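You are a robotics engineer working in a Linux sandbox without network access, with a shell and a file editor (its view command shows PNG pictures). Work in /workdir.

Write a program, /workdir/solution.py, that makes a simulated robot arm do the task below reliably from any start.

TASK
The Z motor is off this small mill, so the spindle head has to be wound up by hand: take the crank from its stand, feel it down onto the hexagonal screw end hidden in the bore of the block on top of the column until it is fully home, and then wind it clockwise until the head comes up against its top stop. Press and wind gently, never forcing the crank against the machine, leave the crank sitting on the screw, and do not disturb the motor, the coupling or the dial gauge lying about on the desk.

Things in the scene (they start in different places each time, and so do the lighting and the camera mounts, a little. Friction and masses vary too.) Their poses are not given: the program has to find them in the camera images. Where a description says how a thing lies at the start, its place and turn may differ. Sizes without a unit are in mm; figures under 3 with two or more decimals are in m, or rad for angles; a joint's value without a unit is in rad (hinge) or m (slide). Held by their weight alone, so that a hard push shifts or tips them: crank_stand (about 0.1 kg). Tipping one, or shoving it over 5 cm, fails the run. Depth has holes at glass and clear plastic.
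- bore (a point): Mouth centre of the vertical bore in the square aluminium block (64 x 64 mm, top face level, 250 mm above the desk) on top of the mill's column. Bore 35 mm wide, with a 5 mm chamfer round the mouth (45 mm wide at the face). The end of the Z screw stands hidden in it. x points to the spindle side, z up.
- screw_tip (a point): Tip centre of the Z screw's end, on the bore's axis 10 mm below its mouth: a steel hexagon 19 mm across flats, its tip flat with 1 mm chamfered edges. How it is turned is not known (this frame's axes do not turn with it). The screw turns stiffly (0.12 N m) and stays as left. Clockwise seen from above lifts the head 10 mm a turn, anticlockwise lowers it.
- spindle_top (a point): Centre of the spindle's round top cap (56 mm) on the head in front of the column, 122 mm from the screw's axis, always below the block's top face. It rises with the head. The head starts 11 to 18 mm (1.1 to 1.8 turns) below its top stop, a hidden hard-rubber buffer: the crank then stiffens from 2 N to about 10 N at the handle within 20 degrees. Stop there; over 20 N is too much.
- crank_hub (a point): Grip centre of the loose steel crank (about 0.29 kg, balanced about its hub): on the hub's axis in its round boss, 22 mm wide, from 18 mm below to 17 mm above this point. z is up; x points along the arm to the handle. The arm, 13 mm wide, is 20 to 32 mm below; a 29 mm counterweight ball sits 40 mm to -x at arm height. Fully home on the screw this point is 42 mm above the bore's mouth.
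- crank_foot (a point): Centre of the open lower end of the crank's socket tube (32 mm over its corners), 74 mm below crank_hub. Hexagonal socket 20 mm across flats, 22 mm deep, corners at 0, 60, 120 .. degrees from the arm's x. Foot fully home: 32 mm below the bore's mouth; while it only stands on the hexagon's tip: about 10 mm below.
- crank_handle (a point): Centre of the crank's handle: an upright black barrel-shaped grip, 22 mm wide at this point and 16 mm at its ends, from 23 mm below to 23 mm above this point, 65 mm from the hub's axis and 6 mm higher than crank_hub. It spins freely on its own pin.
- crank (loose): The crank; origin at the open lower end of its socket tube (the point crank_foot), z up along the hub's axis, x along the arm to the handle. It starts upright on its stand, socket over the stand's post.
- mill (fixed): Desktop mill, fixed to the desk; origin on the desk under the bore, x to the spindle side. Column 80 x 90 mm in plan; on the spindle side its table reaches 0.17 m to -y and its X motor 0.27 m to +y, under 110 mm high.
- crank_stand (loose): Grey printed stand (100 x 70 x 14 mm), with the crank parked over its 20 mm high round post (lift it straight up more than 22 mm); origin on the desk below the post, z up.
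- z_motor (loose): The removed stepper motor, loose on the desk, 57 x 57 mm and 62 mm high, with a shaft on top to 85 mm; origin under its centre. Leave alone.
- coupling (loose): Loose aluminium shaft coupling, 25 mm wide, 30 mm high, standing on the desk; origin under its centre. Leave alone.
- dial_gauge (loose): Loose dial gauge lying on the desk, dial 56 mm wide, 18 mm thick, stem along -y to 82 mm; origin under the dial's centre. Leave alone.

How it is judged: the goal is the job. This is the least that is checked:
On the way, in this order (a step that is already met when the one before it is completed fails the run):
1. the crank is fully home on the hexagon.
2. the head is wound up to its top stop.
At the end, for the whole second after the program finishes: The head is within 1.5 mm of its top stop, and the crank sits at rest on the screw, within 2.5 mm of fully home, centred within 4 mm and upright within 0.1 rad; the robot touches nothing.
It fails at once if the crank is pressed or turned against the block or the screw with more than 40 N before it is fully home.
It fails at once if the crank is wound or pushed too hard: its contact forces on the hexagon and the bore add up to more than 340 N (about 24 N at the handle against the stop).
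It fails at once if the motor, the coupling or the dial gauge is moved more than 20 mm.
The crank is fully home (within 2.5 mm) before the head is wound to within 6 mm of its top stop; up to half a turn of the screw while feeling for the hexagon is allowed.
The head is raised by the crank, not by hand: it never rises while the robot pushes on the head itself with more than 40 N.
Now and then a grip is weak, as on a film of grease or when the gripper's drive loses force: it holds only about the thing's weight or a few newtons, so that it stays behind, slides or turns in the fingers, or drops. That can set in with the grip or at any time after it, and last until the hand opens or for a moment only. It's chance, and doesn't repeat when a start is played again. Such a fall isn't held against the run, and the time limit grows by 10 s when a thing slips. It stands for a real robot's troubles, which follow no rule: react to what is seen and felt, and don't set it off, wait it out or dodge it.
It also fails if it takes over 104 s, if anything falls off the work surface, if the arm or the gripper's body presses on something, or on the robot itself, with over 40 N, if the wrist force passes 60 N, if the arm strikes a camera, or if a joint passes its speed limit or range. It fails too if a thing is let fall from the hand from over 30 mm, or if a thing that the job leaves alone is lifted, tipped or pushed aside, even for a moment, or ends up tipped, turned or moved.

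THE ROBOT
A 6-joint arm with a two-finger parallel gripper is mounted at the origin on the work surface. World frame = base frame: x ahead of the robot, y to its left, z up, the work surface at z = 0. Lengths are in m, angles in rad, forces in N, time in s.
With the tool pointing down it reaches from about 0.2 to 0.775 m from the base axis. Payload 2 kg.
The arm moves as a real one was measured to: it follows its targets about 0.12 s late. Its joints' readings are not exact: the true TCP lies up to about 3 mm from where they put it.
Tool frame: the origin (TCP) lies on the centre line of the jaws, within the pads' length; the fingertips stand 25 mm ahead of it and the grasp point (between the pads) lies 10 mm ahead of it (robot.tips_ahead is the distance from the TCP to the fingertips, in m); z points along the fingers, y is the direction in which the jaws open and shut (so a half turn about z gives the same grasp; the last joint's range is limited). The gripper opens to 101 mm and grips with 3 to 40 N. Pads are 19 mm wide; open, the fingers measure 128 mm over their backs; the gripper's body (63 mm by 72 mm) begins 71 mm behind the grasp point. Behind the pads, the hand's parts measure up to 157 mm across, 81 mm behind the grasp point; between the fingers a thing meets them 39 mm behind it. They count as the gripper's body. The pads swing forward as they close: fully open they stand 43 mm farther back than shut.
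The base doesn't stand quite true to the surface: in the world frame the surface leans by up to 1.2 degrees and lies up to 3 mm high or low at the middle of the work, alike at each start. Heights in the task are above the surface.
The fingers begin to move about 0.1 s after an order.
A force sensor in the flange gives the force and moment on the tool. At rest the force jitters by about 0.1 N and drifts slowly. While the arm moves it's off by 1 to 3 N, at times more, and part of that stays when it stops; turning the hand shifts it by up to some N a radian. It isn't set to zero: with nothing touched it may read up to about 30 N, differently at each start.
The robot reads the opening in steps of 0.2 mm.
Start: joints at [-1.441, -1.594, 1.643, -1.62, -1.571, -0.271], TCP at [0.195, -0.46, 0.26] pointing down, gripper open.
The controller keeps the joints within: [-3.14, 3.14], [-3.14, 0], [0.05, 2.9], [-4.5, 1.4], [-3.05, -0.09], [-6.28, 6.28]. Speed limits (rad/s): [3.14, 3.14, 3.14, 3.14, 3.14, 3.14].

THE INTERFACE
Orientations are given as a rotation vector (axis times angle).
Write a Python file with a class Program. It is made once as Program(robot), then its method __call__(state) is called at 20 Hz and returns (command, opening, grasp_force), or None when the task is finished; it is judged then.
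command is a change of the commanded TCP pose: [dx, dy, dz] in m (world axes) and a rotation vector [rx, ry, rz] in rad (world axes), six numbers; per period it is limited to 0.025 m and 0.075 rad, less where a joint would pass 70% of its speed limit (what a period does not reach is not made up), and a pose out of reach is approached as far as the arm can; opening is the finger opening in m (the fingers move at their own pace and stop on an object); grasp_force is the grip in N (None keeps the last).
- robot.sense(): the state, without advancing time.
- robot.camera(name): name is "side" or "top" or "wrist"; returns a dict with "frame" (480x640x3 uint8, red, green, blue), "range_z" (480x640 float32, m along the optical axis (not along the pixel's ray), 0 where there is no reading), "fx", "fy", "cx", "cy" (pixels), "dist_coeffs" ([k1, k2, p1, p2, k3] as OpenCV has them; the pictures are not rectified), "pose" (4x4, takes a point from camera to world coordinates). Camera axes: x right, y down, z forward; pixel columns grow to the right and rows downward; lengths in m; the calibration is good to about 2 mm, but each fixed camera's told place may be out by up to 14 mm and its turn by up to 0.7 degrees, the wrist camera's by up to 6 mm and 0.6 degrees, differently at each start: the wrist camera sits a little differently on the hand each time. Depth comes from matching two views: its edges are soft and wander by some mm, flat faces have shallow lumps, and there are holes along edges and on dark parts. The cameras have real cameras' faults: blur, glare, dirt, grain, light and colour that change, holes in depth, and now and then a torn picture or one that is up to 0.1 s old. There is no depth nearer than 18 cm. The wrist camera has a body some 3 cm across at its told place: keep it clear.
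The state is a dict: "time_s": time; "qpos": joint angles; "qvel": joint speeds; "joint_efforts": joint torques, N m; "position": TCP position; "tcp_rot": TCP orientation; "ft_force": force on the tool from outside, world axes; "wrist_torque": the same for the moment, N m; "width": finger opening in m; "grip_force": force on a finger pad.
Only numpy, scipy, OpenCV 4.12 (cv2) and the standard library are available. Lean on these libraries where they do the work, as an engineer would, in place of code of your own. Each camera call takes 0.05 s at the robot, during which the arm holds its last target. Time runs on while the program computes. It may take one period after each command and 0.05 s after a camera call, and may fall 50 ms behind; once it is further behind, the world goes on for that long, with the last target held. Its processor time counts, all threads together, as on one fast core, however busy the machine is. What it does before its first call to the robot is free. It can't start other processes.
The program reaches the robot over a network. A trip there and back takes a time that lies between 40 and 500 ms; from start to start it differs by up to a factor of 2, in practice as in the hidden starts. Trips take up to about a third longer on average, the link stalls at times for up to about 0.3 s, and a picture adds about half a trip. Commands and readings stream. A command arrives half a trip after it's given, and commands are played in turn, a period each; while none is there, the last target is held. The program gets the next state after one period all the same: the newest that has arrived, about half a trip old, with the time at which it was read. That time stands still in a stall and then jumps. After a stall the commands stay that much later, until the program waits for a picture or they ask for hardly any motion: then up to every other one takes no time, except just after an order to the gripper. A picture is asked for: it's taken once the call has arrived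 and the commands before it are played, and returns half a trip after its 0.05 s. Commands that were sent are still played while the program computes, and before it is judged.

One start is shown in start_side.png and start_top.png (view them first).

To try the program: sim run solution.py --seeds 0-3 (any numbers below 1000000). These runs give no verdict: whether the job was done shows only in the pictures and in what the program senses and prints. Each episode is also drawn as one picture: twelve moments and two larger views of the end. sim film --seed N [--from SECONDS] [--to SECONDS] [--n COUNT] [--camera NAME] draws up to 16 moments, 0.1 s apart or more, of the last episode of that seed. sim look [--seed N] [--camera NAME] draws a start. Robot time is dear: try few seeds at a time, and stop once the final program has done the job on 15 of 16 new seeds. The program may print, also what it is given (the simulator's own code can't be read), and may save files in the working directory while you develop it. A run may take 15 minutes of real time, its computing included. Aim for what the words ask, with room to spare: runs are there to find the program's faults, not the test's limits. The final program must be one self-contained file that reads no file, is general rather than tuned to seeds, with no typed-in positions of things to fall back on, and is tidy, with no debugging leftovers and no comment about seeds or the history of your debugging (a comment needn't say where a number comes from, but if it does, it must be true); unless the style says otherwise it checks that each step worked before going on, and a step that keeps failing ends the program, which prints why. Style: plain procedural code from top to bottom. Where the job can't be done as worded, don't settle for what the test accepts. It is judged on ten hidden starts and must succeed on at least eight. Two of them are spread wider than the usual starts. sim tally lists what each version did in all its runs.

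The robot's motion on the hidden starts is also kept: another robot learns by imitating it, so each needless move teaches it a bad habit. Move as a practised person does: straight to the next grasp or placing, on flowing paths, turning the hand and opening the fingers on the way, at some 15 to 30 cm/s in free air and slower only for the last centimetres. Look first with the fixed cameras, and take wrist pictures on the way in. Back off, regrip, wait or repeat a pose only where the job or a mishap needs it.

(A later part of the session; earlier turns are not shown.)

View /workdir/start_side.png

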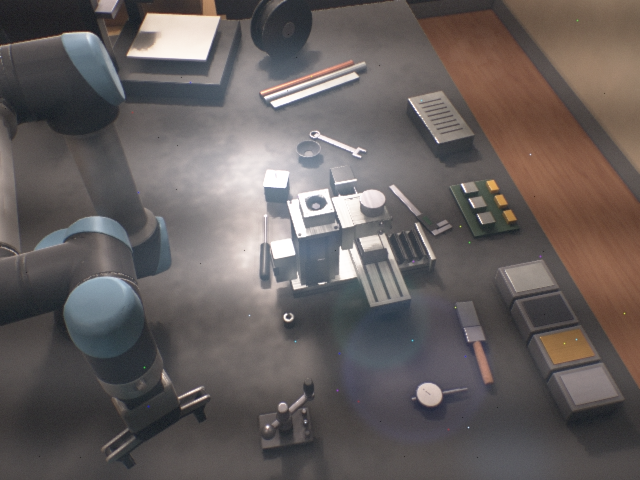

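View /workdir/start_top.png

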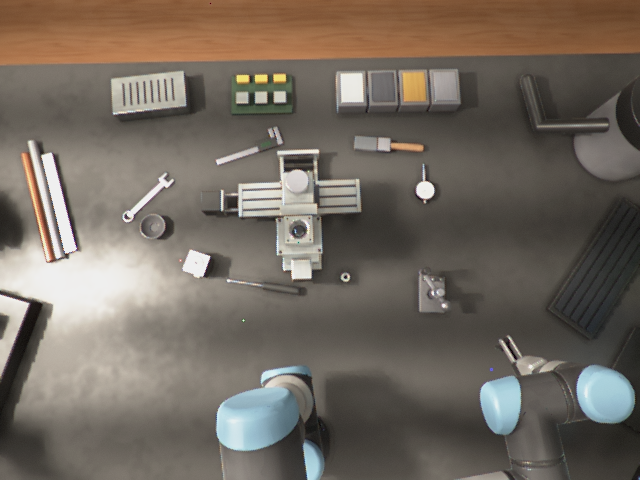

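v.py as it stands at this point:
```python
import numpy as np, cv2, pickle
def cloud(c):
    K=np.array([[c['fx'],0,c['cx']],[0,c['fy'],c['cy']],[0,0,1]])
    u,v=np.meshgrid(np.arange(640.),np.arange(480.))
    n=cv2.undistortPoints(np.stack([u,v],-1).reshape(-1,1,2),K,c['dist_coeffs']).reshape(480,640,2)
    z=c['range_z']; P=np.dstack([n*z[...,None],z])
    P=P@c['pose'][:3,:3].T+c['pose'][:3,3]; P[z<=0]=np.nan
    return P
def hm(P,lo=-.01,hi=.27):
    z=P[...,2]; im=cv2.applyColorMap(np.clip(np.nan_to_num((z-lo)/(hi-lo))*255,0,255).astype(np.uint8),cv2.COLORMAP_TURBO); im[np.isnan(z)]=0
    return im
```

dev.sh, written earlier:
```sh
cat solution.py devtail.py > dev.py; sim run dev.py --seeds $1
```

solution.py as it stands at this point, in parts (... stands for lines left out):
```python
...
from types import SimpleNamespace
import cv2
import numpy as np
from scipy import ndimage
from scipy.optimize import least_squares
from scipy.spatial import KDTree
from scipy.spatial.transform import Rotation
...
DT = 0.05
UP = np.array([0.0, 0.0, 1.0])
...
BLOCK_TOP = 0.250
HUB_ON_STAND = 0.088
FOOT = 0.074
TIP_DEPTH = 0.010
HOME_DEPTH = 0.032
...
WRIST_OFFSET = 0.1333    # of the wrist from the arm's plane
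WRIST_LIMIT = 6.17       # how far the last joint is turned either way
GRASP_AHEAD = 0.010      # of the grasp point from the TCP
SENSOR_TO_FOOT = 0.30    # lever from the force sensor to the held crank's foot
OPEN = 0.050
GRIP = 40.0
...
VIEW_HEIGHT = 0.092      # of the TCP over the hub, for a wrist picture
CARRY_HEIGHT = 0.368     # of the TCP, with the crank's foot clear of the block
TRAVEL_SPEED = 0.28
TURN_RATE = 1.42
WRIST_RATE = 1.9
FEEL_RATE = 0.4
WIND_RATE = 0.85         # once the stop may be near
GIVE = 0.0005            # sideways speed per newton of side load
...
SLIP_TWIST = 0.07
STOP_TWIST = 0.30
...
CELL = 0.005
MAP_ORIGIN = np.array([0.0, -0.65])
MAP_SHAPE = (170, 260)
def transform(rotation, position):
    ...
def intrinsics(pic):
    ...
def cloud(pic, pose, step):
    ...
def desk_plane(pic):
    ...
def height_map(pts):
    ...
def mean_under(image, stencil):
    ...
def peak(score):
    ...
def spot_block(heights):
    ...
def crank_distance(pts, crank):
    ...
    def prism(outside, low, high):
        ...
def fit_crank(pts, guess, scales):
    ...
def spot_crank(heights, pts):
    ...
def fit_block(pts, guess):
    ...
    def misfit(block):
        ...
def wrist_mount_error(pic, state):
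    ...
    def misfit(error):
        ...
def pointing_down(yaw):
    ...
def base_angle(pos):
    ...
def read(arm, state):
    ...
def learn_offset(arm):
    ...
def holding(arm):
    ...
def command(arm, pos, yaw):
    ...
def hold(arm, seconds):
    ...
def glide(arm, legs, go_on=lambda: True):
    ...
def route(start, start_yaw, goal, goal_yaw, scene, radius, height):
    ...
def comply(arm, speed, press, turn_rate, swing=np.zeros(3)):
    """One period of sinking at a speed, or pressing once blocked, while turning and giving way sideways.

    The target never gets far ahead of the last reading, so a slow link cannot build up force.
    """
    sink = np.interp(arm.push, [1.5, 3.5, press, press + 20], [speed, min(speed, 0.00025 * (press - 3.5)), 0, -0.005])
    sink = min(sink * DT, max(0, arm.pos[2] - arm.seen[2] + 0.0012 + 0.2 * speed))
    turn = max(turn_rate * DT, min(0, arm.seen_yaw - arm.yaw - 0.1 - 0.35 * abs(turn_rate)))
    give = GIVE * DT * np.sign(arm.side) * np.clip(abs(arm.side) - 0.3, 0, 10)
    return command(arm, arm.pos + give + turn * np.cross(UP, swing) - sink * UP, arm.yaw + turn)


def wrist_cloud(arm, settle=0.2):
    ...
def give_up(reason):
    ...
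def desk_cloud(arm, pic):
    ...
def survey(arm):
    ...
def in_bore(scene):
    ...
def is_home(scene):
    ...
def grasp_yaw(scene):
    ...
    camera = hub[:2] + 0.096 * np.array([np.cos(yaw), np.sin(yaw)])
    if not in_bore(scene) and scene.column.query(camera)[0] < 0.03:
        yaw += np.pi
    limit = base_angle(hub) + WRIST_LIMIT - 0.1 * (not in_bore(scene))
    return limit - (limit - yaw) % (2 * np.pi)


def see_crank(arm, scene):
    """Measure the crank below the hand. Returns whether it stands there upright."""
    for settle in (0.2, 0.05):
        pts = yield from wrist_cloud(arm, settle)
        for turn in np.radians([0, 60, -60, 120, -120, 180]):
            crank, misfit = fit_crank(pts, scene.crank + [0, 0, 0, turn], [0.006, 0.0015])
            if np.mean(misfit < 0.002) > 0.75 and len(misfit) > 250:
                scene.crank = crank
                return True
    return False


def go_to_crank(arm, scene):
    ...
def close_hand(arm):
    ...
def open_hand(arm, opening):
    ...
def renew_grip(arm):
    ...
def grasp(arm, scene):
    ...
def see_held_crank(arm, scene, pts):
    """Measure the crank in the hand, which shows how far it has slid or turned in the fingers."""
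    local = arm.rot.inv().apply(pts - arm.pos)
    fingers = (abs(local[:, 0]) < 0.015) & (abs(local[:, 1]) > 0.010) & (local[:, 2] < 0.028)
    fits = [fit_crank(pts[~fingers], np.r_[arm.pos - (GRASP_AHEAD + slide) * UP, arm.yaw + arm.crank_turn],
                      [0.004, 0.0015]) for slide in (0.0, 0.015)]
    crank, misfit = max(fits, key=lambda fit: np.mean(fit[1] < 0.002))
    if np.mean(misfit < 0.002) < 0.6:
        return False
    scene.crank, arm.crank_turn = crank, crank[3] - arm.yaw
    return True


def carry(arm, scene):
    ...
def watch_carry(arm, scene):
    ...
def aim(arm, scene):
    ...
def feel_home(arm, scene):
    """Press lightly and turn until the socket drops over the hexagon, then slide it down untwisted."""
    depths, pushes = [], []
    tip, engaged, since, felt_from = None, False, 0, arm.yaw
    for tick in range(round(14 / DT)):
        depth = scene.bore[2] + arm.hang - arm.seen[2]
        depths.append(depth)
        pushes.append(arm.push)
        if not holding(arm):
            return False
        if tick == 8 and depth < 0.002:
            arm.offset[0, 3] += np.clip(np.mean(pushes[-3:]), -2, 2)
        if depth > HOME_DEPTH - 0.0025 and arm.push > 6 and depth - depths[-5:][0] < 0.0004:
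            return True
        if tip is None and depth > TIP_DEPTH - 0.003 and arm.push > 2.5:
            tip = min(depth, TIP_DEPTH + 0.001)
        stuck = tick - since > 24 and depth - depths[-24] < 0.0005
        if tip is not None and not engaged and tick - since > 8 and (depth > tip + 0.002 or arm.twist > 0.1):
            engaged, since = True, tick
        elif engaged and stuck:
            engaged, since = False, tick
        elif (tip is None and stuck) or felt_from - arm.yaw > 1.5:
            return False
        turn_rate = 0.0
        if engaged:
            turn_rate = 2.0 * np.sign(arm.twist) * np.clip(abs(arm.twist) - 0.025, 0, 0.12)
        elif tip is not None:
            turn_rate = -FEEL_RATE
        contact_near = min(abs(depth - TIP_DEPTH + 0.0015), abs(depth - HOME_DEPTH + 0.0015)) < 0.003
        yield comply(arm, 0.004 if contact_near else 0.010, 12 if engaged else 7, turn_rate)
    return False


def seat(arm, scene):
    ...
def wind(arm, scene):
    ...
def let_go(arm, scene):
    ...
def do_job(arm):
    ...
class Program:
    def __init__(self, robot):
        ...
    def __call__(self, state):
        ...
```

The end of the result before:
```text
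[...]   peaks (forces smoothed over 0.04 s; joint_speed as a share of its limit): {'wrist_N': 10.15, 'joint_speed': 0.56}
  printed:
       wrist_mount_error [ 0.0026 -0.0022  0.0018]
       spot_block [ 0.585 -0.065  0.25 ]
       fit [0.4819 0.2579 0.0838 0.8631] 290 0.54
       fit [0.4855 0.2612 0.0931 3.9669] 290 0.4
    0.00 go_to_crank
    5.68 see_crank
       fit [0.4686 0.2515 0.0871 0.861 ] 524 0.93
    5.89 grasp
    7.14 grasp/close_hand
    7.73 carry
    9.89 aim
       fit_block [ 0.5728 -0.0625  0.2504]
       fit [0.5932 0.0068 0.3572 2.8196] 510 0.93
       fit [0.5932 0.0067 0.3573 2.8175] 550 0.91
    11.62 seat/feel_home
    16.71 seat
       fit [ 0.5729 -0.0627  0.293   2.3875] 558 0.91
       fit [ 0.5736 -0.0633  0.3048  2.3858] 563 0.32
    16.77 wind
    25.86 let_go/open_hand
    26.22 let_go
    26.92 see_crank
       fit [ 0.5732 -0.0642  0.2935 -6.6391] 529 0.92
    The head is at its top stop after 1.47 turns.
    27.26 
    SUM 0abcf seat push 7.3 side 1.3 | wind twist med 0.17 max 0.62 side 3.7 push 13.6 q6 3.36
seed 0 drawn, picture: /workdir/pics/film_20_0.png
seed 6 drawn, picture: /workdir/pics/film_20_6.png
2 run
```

```bash
cd /workdir; python3 plot.py 990f6,0abcf
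```

View /workdir/pics/p.png

View /workdir/pics/film_20_6.png

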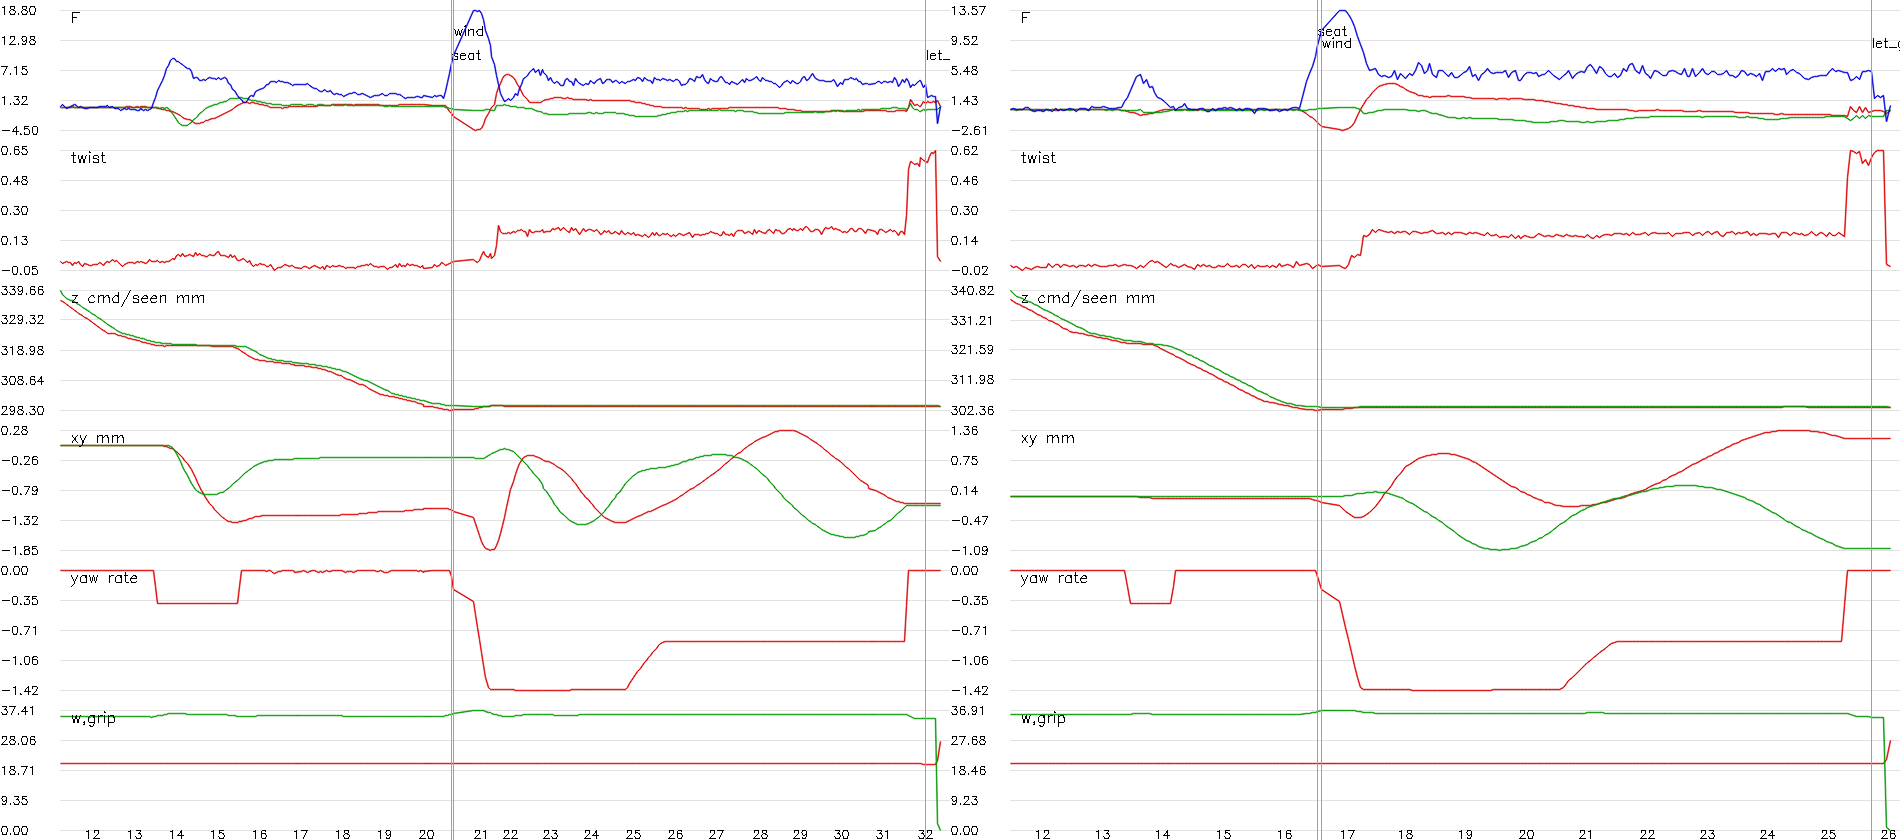

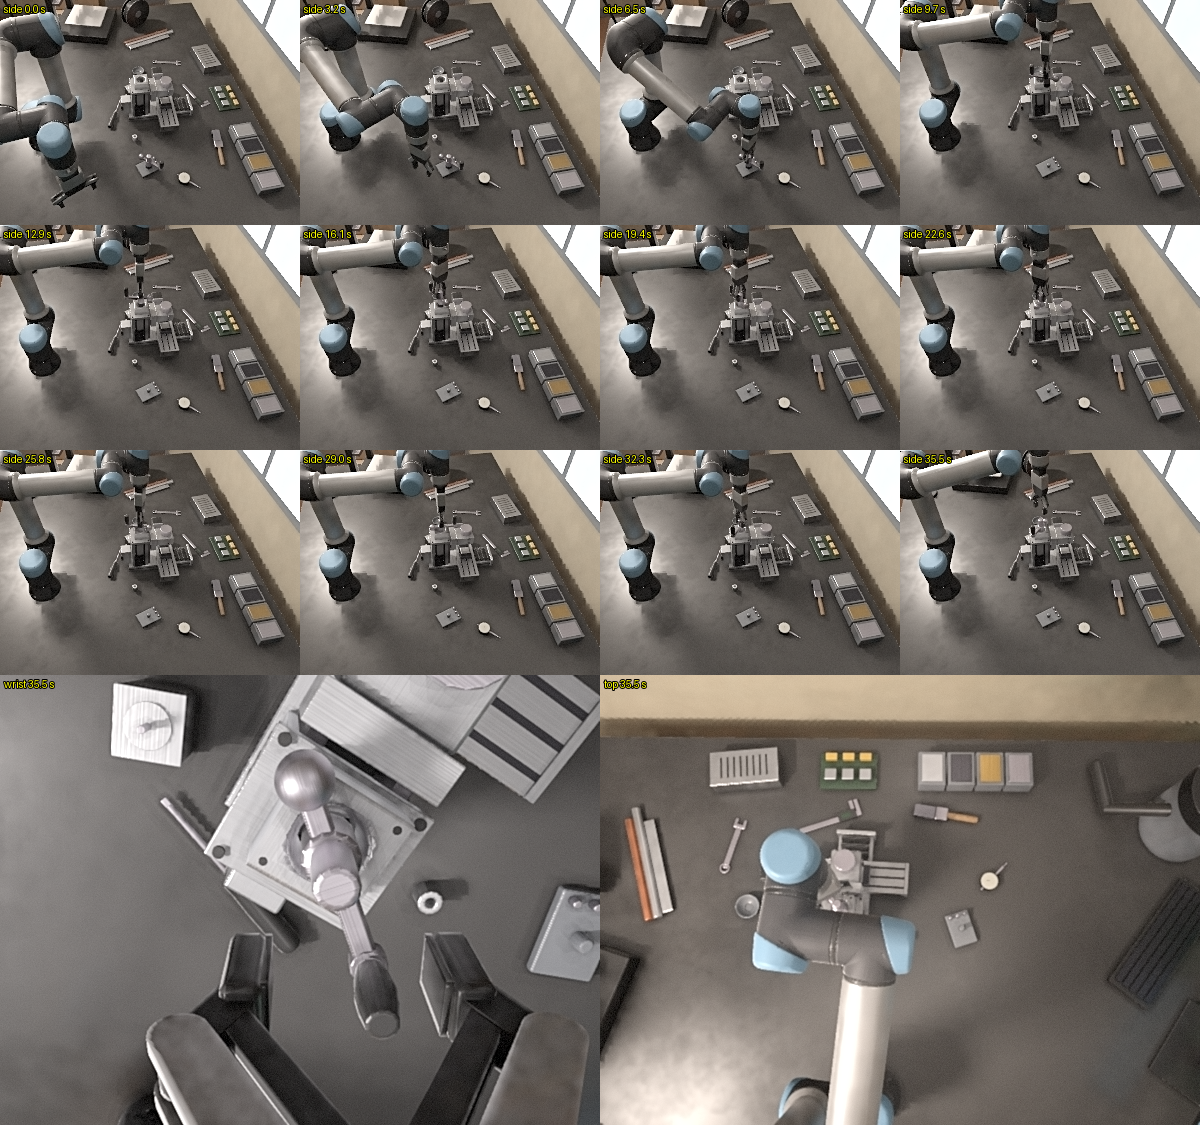

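```bash
cd /workdir; python3 - <<'E'
p=open('solution.py').read()
def rep(a,b):
    global p
    assert p.count(a)==1,a
    p=p.replace(a,b)
rep("""    sink = np.interp(arm.push, [1.5, 3.5, press, press + 20], [speed, min(speed, 0.00025 * (press - 3.5)), 0, -0.005])
""","""    sink = np.interp(arm.push, [0.3 * press, 0.6 * press, press, press + 20],
                     [speed, min(speed, 0.0001 * press), 0, -0.005])
""")
rep("""        if depth > HOME_DEPTH - 0.0025 and arm.push > 6 and depth - depths[-5:][0] < 0.0004:
""","""        if depth > HOME_DEPTH - 0.0025 and arm.push > 6 and depth - depths[-4:][0] < 0.0004:
            yield command(arm, np.r_[arm.pos[:2], arm.seen[2] - 0.0005], arm.yaw)
""")
rep("""            if np.mean(misfit < 0.002) > 0.75 and len(misfit) > 250:
                scene.crank = crank
""","""            if np.mean(misfit < 0.002) > 0.75 and len(misfit) > 250:
                note_crank(scene, crank, pts)
""")
rep("""    scene.crank, arm.crank_turn = crank, crank[3] - arm.yaw
""","""    note_crank(scene, crank, pts)
    arm.crank_turn = crank[3] - arm.yaw
""")
rep("""def see_crank(arm, scene):""","""def note_crank(scene, crank, pts):
    \"\"\"Keep a measured crank pose and, in the bore, the block's height from the same picture.\"\"\"
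    scene.crank = crank
    radius = np.linalg.norm(pts[:, :2] - scene.bore[:2], axis=1)
    face = pts[(abs(radius - 0.027) < 0.003) & (abs(pts[:, 2] - scene.bore[2]) < 0.005), 2]
    if in_bore(scene) and len(face) > 50:
        scene.bore[2] = np.median(face)


def see_crank(arm, scene):""")
open('solution.py','w').write(p)
E
cat >> devtail.py <<'E'
_nc=note_crank
def note_crank(scene,crank,pts):
    _nc(scene,crank,pts)
    if in_bore(scene):
        r=np.linalg.norm(pts[:,:2]-scene.bore[:2],axis=1);cap=pts[(abs(r-.12)<.02)&(pts[:,2]>scene.bore[2]-.025)&(pts[:,2]<scene.bore[2]+.01),2]
        print('  HUB over mouth %.1f off %.1f cap %s'%((crank[2]-scene.bore[2])*1e3,np.linalg.norm(crank[:2]-scene.bore[:2])*1e3,round((np.median(cap)-scene.bore[2])*1e3,1) if len(cap)>100 else None))
E
sh dev.sh 12-19 > o.txt; grep -vE "^ +(fit|spot|wrist_m)|drawn" o.txt | awk '/^ +[0-9]+\.[0-9]+ /{printf "%s:%s ",$1,$2;next}{print}'
```

```text
seed 12: ran (28.08 s, 0.87 s of it while the program computed)
  peaks (forces smoothed over 0.04 s; joint_speed as a share of its limit): {'wrist_N': 6.83, 'joint_speed': 0.53}
  printed:
0.00:go_to_crank 4.93:see_crank 5.12:grasp 6.38:grasp/close_hand 6.98:carry 10.23:aim 11.98:seat/feel_home 17.93:seat       HUB over mouth 41.4 off 0.4 cap None
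17.98:wind 25.01:let_go/open_hand 25.36:let_go 26.21:see_crank       HUB over mouth 41.5 off 0.6 cap -2.7
    The head is at its top stop after 1.19 turns.
26.41:     SUM f1df2 seat push 6.8 side 0.9 | wind twist med 0.17 max 0.63 side 1.4 push 8.8 q6 1.26
seed 13: ran (40.53 s, 1.19 s of it while the program computed)
  peaks (forces smoothed over 0.04 s; joint_speed as a share of its limit): {'wrist_N': 13.76, 'joint_speed': 0.45}
  printed:
0.00:go_to_crank 5.03:see_crank 5.22:grasp 6.48:grasp/close_hand 7.08:carry     The crank has slipped out of the hand.
8.03:go_to_crank 8.83:see_crank 9.03:grasp 10.32:grasp/close_hand 10.93:carry 13.72:aim 15.44:seat/feel_home 25.99:seat       HUB over mouth 41.4 off 1.9 cap -19.7
26.04:wind 37.25:let_go/open_hand 37.60:let_go 38.45:see_crank       HUB over mouth 41.8 off 1.8 cap -2.1
    The head is at its top stop after 1.74 turns.
38.65:     SUM 65334 seat push 15.8 side 5.4 | wind twist med 0.18 max 0.59 side 2.6 push 13.4 q6 5.47
seed 14: ran (29.16 s, 0.73 s of it while the program computed)
  peaks (forces smoothed over 0.04 s; joint_speed as a share of its limit): {'wrist_N': 10.23, 'joint_speed': 0.49}
  printed:
0.00:go_to_crank 5.53:see_crank 5.74:grasp 6.98:grasp/close_hand 7.58:carry 9.88:aim 11.73:seat/feel_home 17.38:seat       HUB over mouth 41.5 off 0.5 cap -15.6
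17.43:wind 26.07:let_go/open_hand 26.43:let_go 27.27:see_crank       HUB over mouth 41.7 off 0.8 cap -3.1
    The head is at its top stop after 1.41 turns.
27.47:     SUM 80f85 seat push 8.3 side 1.2 | wind twist med 0.17 max 0.53 side 2.0 push 12.1 q6 3.09
seed 15: ran (29.87 s, 0.56 s of it while the program computed)
  peaks (forces smoothed over 0.04 s; joint_speed as a share of its limit): {'wrist_N': 13.2, 'joint_speed': 0.45}
  printed:
0.00:go_to_crank 4.05:see_crank 4.24:grasp 5.43:grasp/close_hand 5.98:carry 9.03:aim 10.70:seat/feel_home 16.15:seat       HUB over mouth 41.5 off 1.3 cap None
16.20:wind 26.83:let_go/open_hand 27.13:let_go 27.98:see_crank       HUB over mouth 41.9 off 2.8 cap -2.5
    The head is at its top stop after 1.68 turns.
28.18:     SUM 5f63b seat push 9.7 side 4.0 | wind twist med 0.17 max 0.58 side 3.1 push 14.2 q6 4.42
seed 16: ran (32.38 s, 1.45 s of it while the program computed)
  peaks (forces smoothed over 0.04 s; joint_speed as a share of its limit): {'wrist_N': 8.08, 'joint_speed': 0.56}
  printed:
0.00:go_to_crank 5.72:see_crank 5.92:grasp 7.22:grasp/close_hand 7.78:carry 10.02:aim 11.72:seat/feel_home 17.91:seat       HUB over mouth 41.3 off 0.3 cap -20.4
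17.97:wind 29.33:let_go/open_hand 29.64:let_go 30.49:see_crank       HUB over mouth 41.6 off 0.5 cap -3.4
    The head is at its top stop after 1.78 turns.
30.69:     SUM be97d seat push 7.8 side 1.6 | wind twist med 0.19 max 0.58 side 3.7 push 10.7 q6 5.48
seed 17: ran (29.56 s, 0.95 s of it while the program computed)
  peaks (forces smoothed over 0.04 s; joint_speed as a share of its limit): {'wrist_N': 12.11, 'joint_speed': 0.45}
  printed:
0.00:go_to_crank 5.02:see_crank 5.21:grasp 6.52:grasp/close_hand 7.22:carry 9.57:aim 11.30:seat/feel_home 17.80:seat       HUB over mouth 41.4 off 1.3 cap -16.5
17.85:wind 26.56:let_go/open_hand 26.86:let_go 27.71:see_crank       HUB over mouth 41.9 off 1.0 cap -1.7
    The head is at its top stop after 1.42 turns.
27.91:     SUM a7b0b seat push 9.7 side 2.3 | wind twist med 0.17 max 0.53 side 3.1 push 13.8 q6 3.34
seed 18: ran (31.62 s, 0.65 s of it while the program computed)
  peaks (forces smoothed over 0.04 s; joint_speed as a share of its limit): {'wrist_N': 9.13, 'joint_speed': 0.45}
  printed:
0.00:go_to_crank 5.19:see_crank 5.39:grasp 6.67:grasp/close_hand 7.27:carry     The crank has slipped out of the hand.
8.12:go_to_crank 8.77:see_crank 8.97:grasp 10.32:grasp/close_hand 10.92:carry 13.02:aim 14.74:seat/feel_home 20.29:seat       HUB over mouth 41.5 off 1.9 cap None
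20.34:wind 28.68:let_go/open_hand 28.98:let_go 29.83:see_crank       HUB over mouth 41.3 off 2.3 cap -2.7
    The head is at its top stop after 1.37 turns.
30.03:     SUM 51e83 seat push 6.4 side 2.8 | wind twist med 0.18 max 0.59 side 2.3 push 10.2 q6 2.50
seed 19: ran (33.22 s, 0.96 s of it while the program computed)
  peaks (forces smoothed over 0.04 s; joint_speed as a share of its limit): {'wrist_N': 10.52, 'joint_speed': 0.45}
  printed:
0.00:go_to_crank 5.03:see_crank 5.23:grasp 6.50:grasp/close_hand 7.11:carry 9.85:aim 11.53:seat/feel_home 20.53:seat       HUB over mouth 41.5 off 2.9 cap None
20.57:wind 30.00:let_go/open_hand 30.36:let_go 31.21:see_crank       HUB over mouth 41.6 off 3.6 cap -3.8
    The head is at its top stop after 1.51 turns.
31.40:     SUM bfbd6 seat push 13.8 side 4.4 | wind twist med 0.17 max 0.62 side 2.4 push 11.2 q6 3.70
8 run
```

```bash
cd /workdir; python3 plot.py 65334,bfbd6; cp pics/p.png pics/p0.png; python3 - <<'E'
import pickle,numpy as np
from v import *
import solution as S
np.set_printoptions(suppress=True,linewidth=220,precision=2)
for i,a,b in (('65334',6.8,8.3),('51e83',7,8.4)):
    log,pics=pickle.load(open(f'data/r_{i}.pkl','rb'))
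    for l in log[::2]:
        if a<l[1]<b: print(l[0],l[1],l[4][2].round(4),l[5],l[7],round(l[8],1))
ims=[]
from scipy.spatial.transform import Rotation as R
for i in ('65334','bfbd6','51e83','5f63b','f1df2','be97d'):
    log,pics=pickle.load(open(f'data/r_{i}.pkl','rb'))
    me=S.wrist_mount_error(pics[2][1],pics[2][2])
    out=[]
    for n,c,st in pics[-3:]:
        pose=c['pose'].copy();Rt=R.from_rotvec(st['tcp_rot']);pose[:3,3]+=Rt.apply(me)
        pts=S.cloud(c,pose,2)
        g=np.r_[pics[-2][2]['position'][:2],.25]
        b=S.fit_block(pts,g);print(i,None if b is None else b*1000,st['position']*1000,np.abs(st['qvel']).max().round(3),'yaw %.1f'%(st['qpos'][0]-st['qpos'][5]))
    print('  mount',me*1000)
    c=pics[-3][1];ims.append(hm(cloud(c),.22,.27))
cv2.imwrite('pics/m.png',np.vstack([np.hstack(ims[:3]),np.hstack(ims[3:])]))
E
```

View /workdir/pics/p0.png

View /workdir/pics/m.png

```text
grasp/close_hand 6.9333 0.0993 [ 0.29 -0.01  2.7 ] 0.024891999999999997 0.0
grasp/close_hand 7.0333 0.0996 [-0.34  0.11  6.61] 0.02058 34.5
carry 7.1333 0.0996 [-0.29  0.04  6.31] 0.02058 34.5
carry 7.225 0.0995 [ 0.54 -1.02  3.73] 0.020776 25.8
carry 7.3333 0.0995 [ 0.49 -0.96  4.23] 0.020971999999999998 22.6
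carry 7.4333 0.0996 [ 0.4  -0.21  0.58] 0.020971999999999998 22.3
carry 7.5333 0.1013 [ 0.36 -0.24  0.88] 0.020971999999999998 21.1
carry 7.6333 0.1071 [0.19 0.23 0.17] 0.020776 20.0
carry 7.7333 0.1176 [ 0.2   0.22 -0.1 ] 0.020384 19.9
carry 7.8333 0.1315 [ 0.52 -0.09  3.66] 0.015484 0.0
carry 7.925 0.1453 [ 0.16 -0.24  2.23] 0.000392 0.0
go_to_crank 8.025 0.1609 [ 0.21 -0.11  2.75] -0.0 0.0
go_to_crank 8.1333 0.1779 [0.22 0.15 2.54] -0.0 0.0
go_to_crank 8.225 0.1899 [0.21 0.37 3.03] -0.0 0.0
grasp/close_hand 7.0167 0.1007 [ 0.09 -0.13  0.74] 0.035476 0.0
grasp/close_hand 7.1167 0.1007 [ 0.11 -0.12  0.61] 0.022736 0.0
grasp/close_hand 7.2167 0.101 [-0.44  0.45  5.15] 0.02058 34.4
carry 7.3167 0.101 [ 0.5  -0.34  3.34] 0.020384 35.0
carry 7.4167 0.1008 [ 0.71 -0.52  1.93] 0.021168 16.7
carry 7.5167 0.101 [ 0.75 -0.6  -0.92] 0.021168 16.3
carry 7.6167 0.1028 [ 0.7  -0.61 -1.44] 0.021168 15.3
carry 7.7167 0.1086 [ 0.46 -0.46 -2.29] 0.021168 14.4
carry 7.8083 0.1181 [ 0.13 -0.35 -2.  ] 0.020776 14.4
carry 7.9167 0.134 [ 0.   -0.21 -0.32] 0.01372 0.0
carry 8.0167 0.1519 [-0.07 -0.33 -0.39] 0.0 0.0
go_to_crank 8.1167 0.1723 [ 0.   -0.06  1.22] -0.0 0.0
go_to_crank 8.2167 0.1899 [0.05 0.15 0.15] -0.0 0.0
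go_to_crank 8.3167 0.1997 [0.11 0.24 0.83] -0.0 0.0
65334 [470.9   63.28 251.13] [496.01   0.46 367.68] 0.002 yaw 5.9
65334 None [469.06  62.32 303.32] 0.004 yaw 5.3
65334 None [469.25  61.82 384.38] 0.002 yaw -5.6
  mount [-0.71 -4.05  2.94]
bfbd6 [534.78 124.47 253.09] [561.74  66.84 370.08] 0.002 yaw 6.1
bfbd6 None [532.14 123.67 305.06] 0.003 yaw 5.8
bfbd6 None [531.05 123.65 385.82] 0.002 yaw -3.7
  mount [1.02 2.34 0.41]
51e83 [518.58  68.67 252.76] [535.34   3.09 368.44] 0.002 yaw 5.9
51e83 None [516.21  67.89 304.2 ] 0.002 yaw 6.0
51e83 None [516.48  66.83 385.  ] 0.002 yaw -2.6
  mount [ 2.3  -1.53  4.98]
5f63b [450.33  -5.94 252.06] [456.06 -77.62 365.24] 0.002 yaw 5.7
5f63b None [449.13  -7.76 302.95] 0.003 yaw 5.8
5f63b None [449.1   -9.41 384.12] 0.002 yaw -4.8
  mount [-1.52  4.75  3.22]
f1df2 [522.45 -29.39 250.31] [531.42  47.1  370.12] 0.003 yaw 6.0
f1df2 None [522.41 -30.76 303.07] 0.002 yaw 5.9
f1df2 None [522.15 -31.83 384.11] 0.002 yaw -1.6
  mount [-2.51 -0.11  2.84]
be97d [580.08 -39.07 250.24] [584.58  23.92 369.31] 0.004 yaw 6.0
be97d None [580.06 -38.85 302.5 ] 0.004 yaw 5.4
be97d None [579.85 -40.63 383.4 ] 0.002 yaw -5.8
  mount [2.09 0.23 3.74]
```

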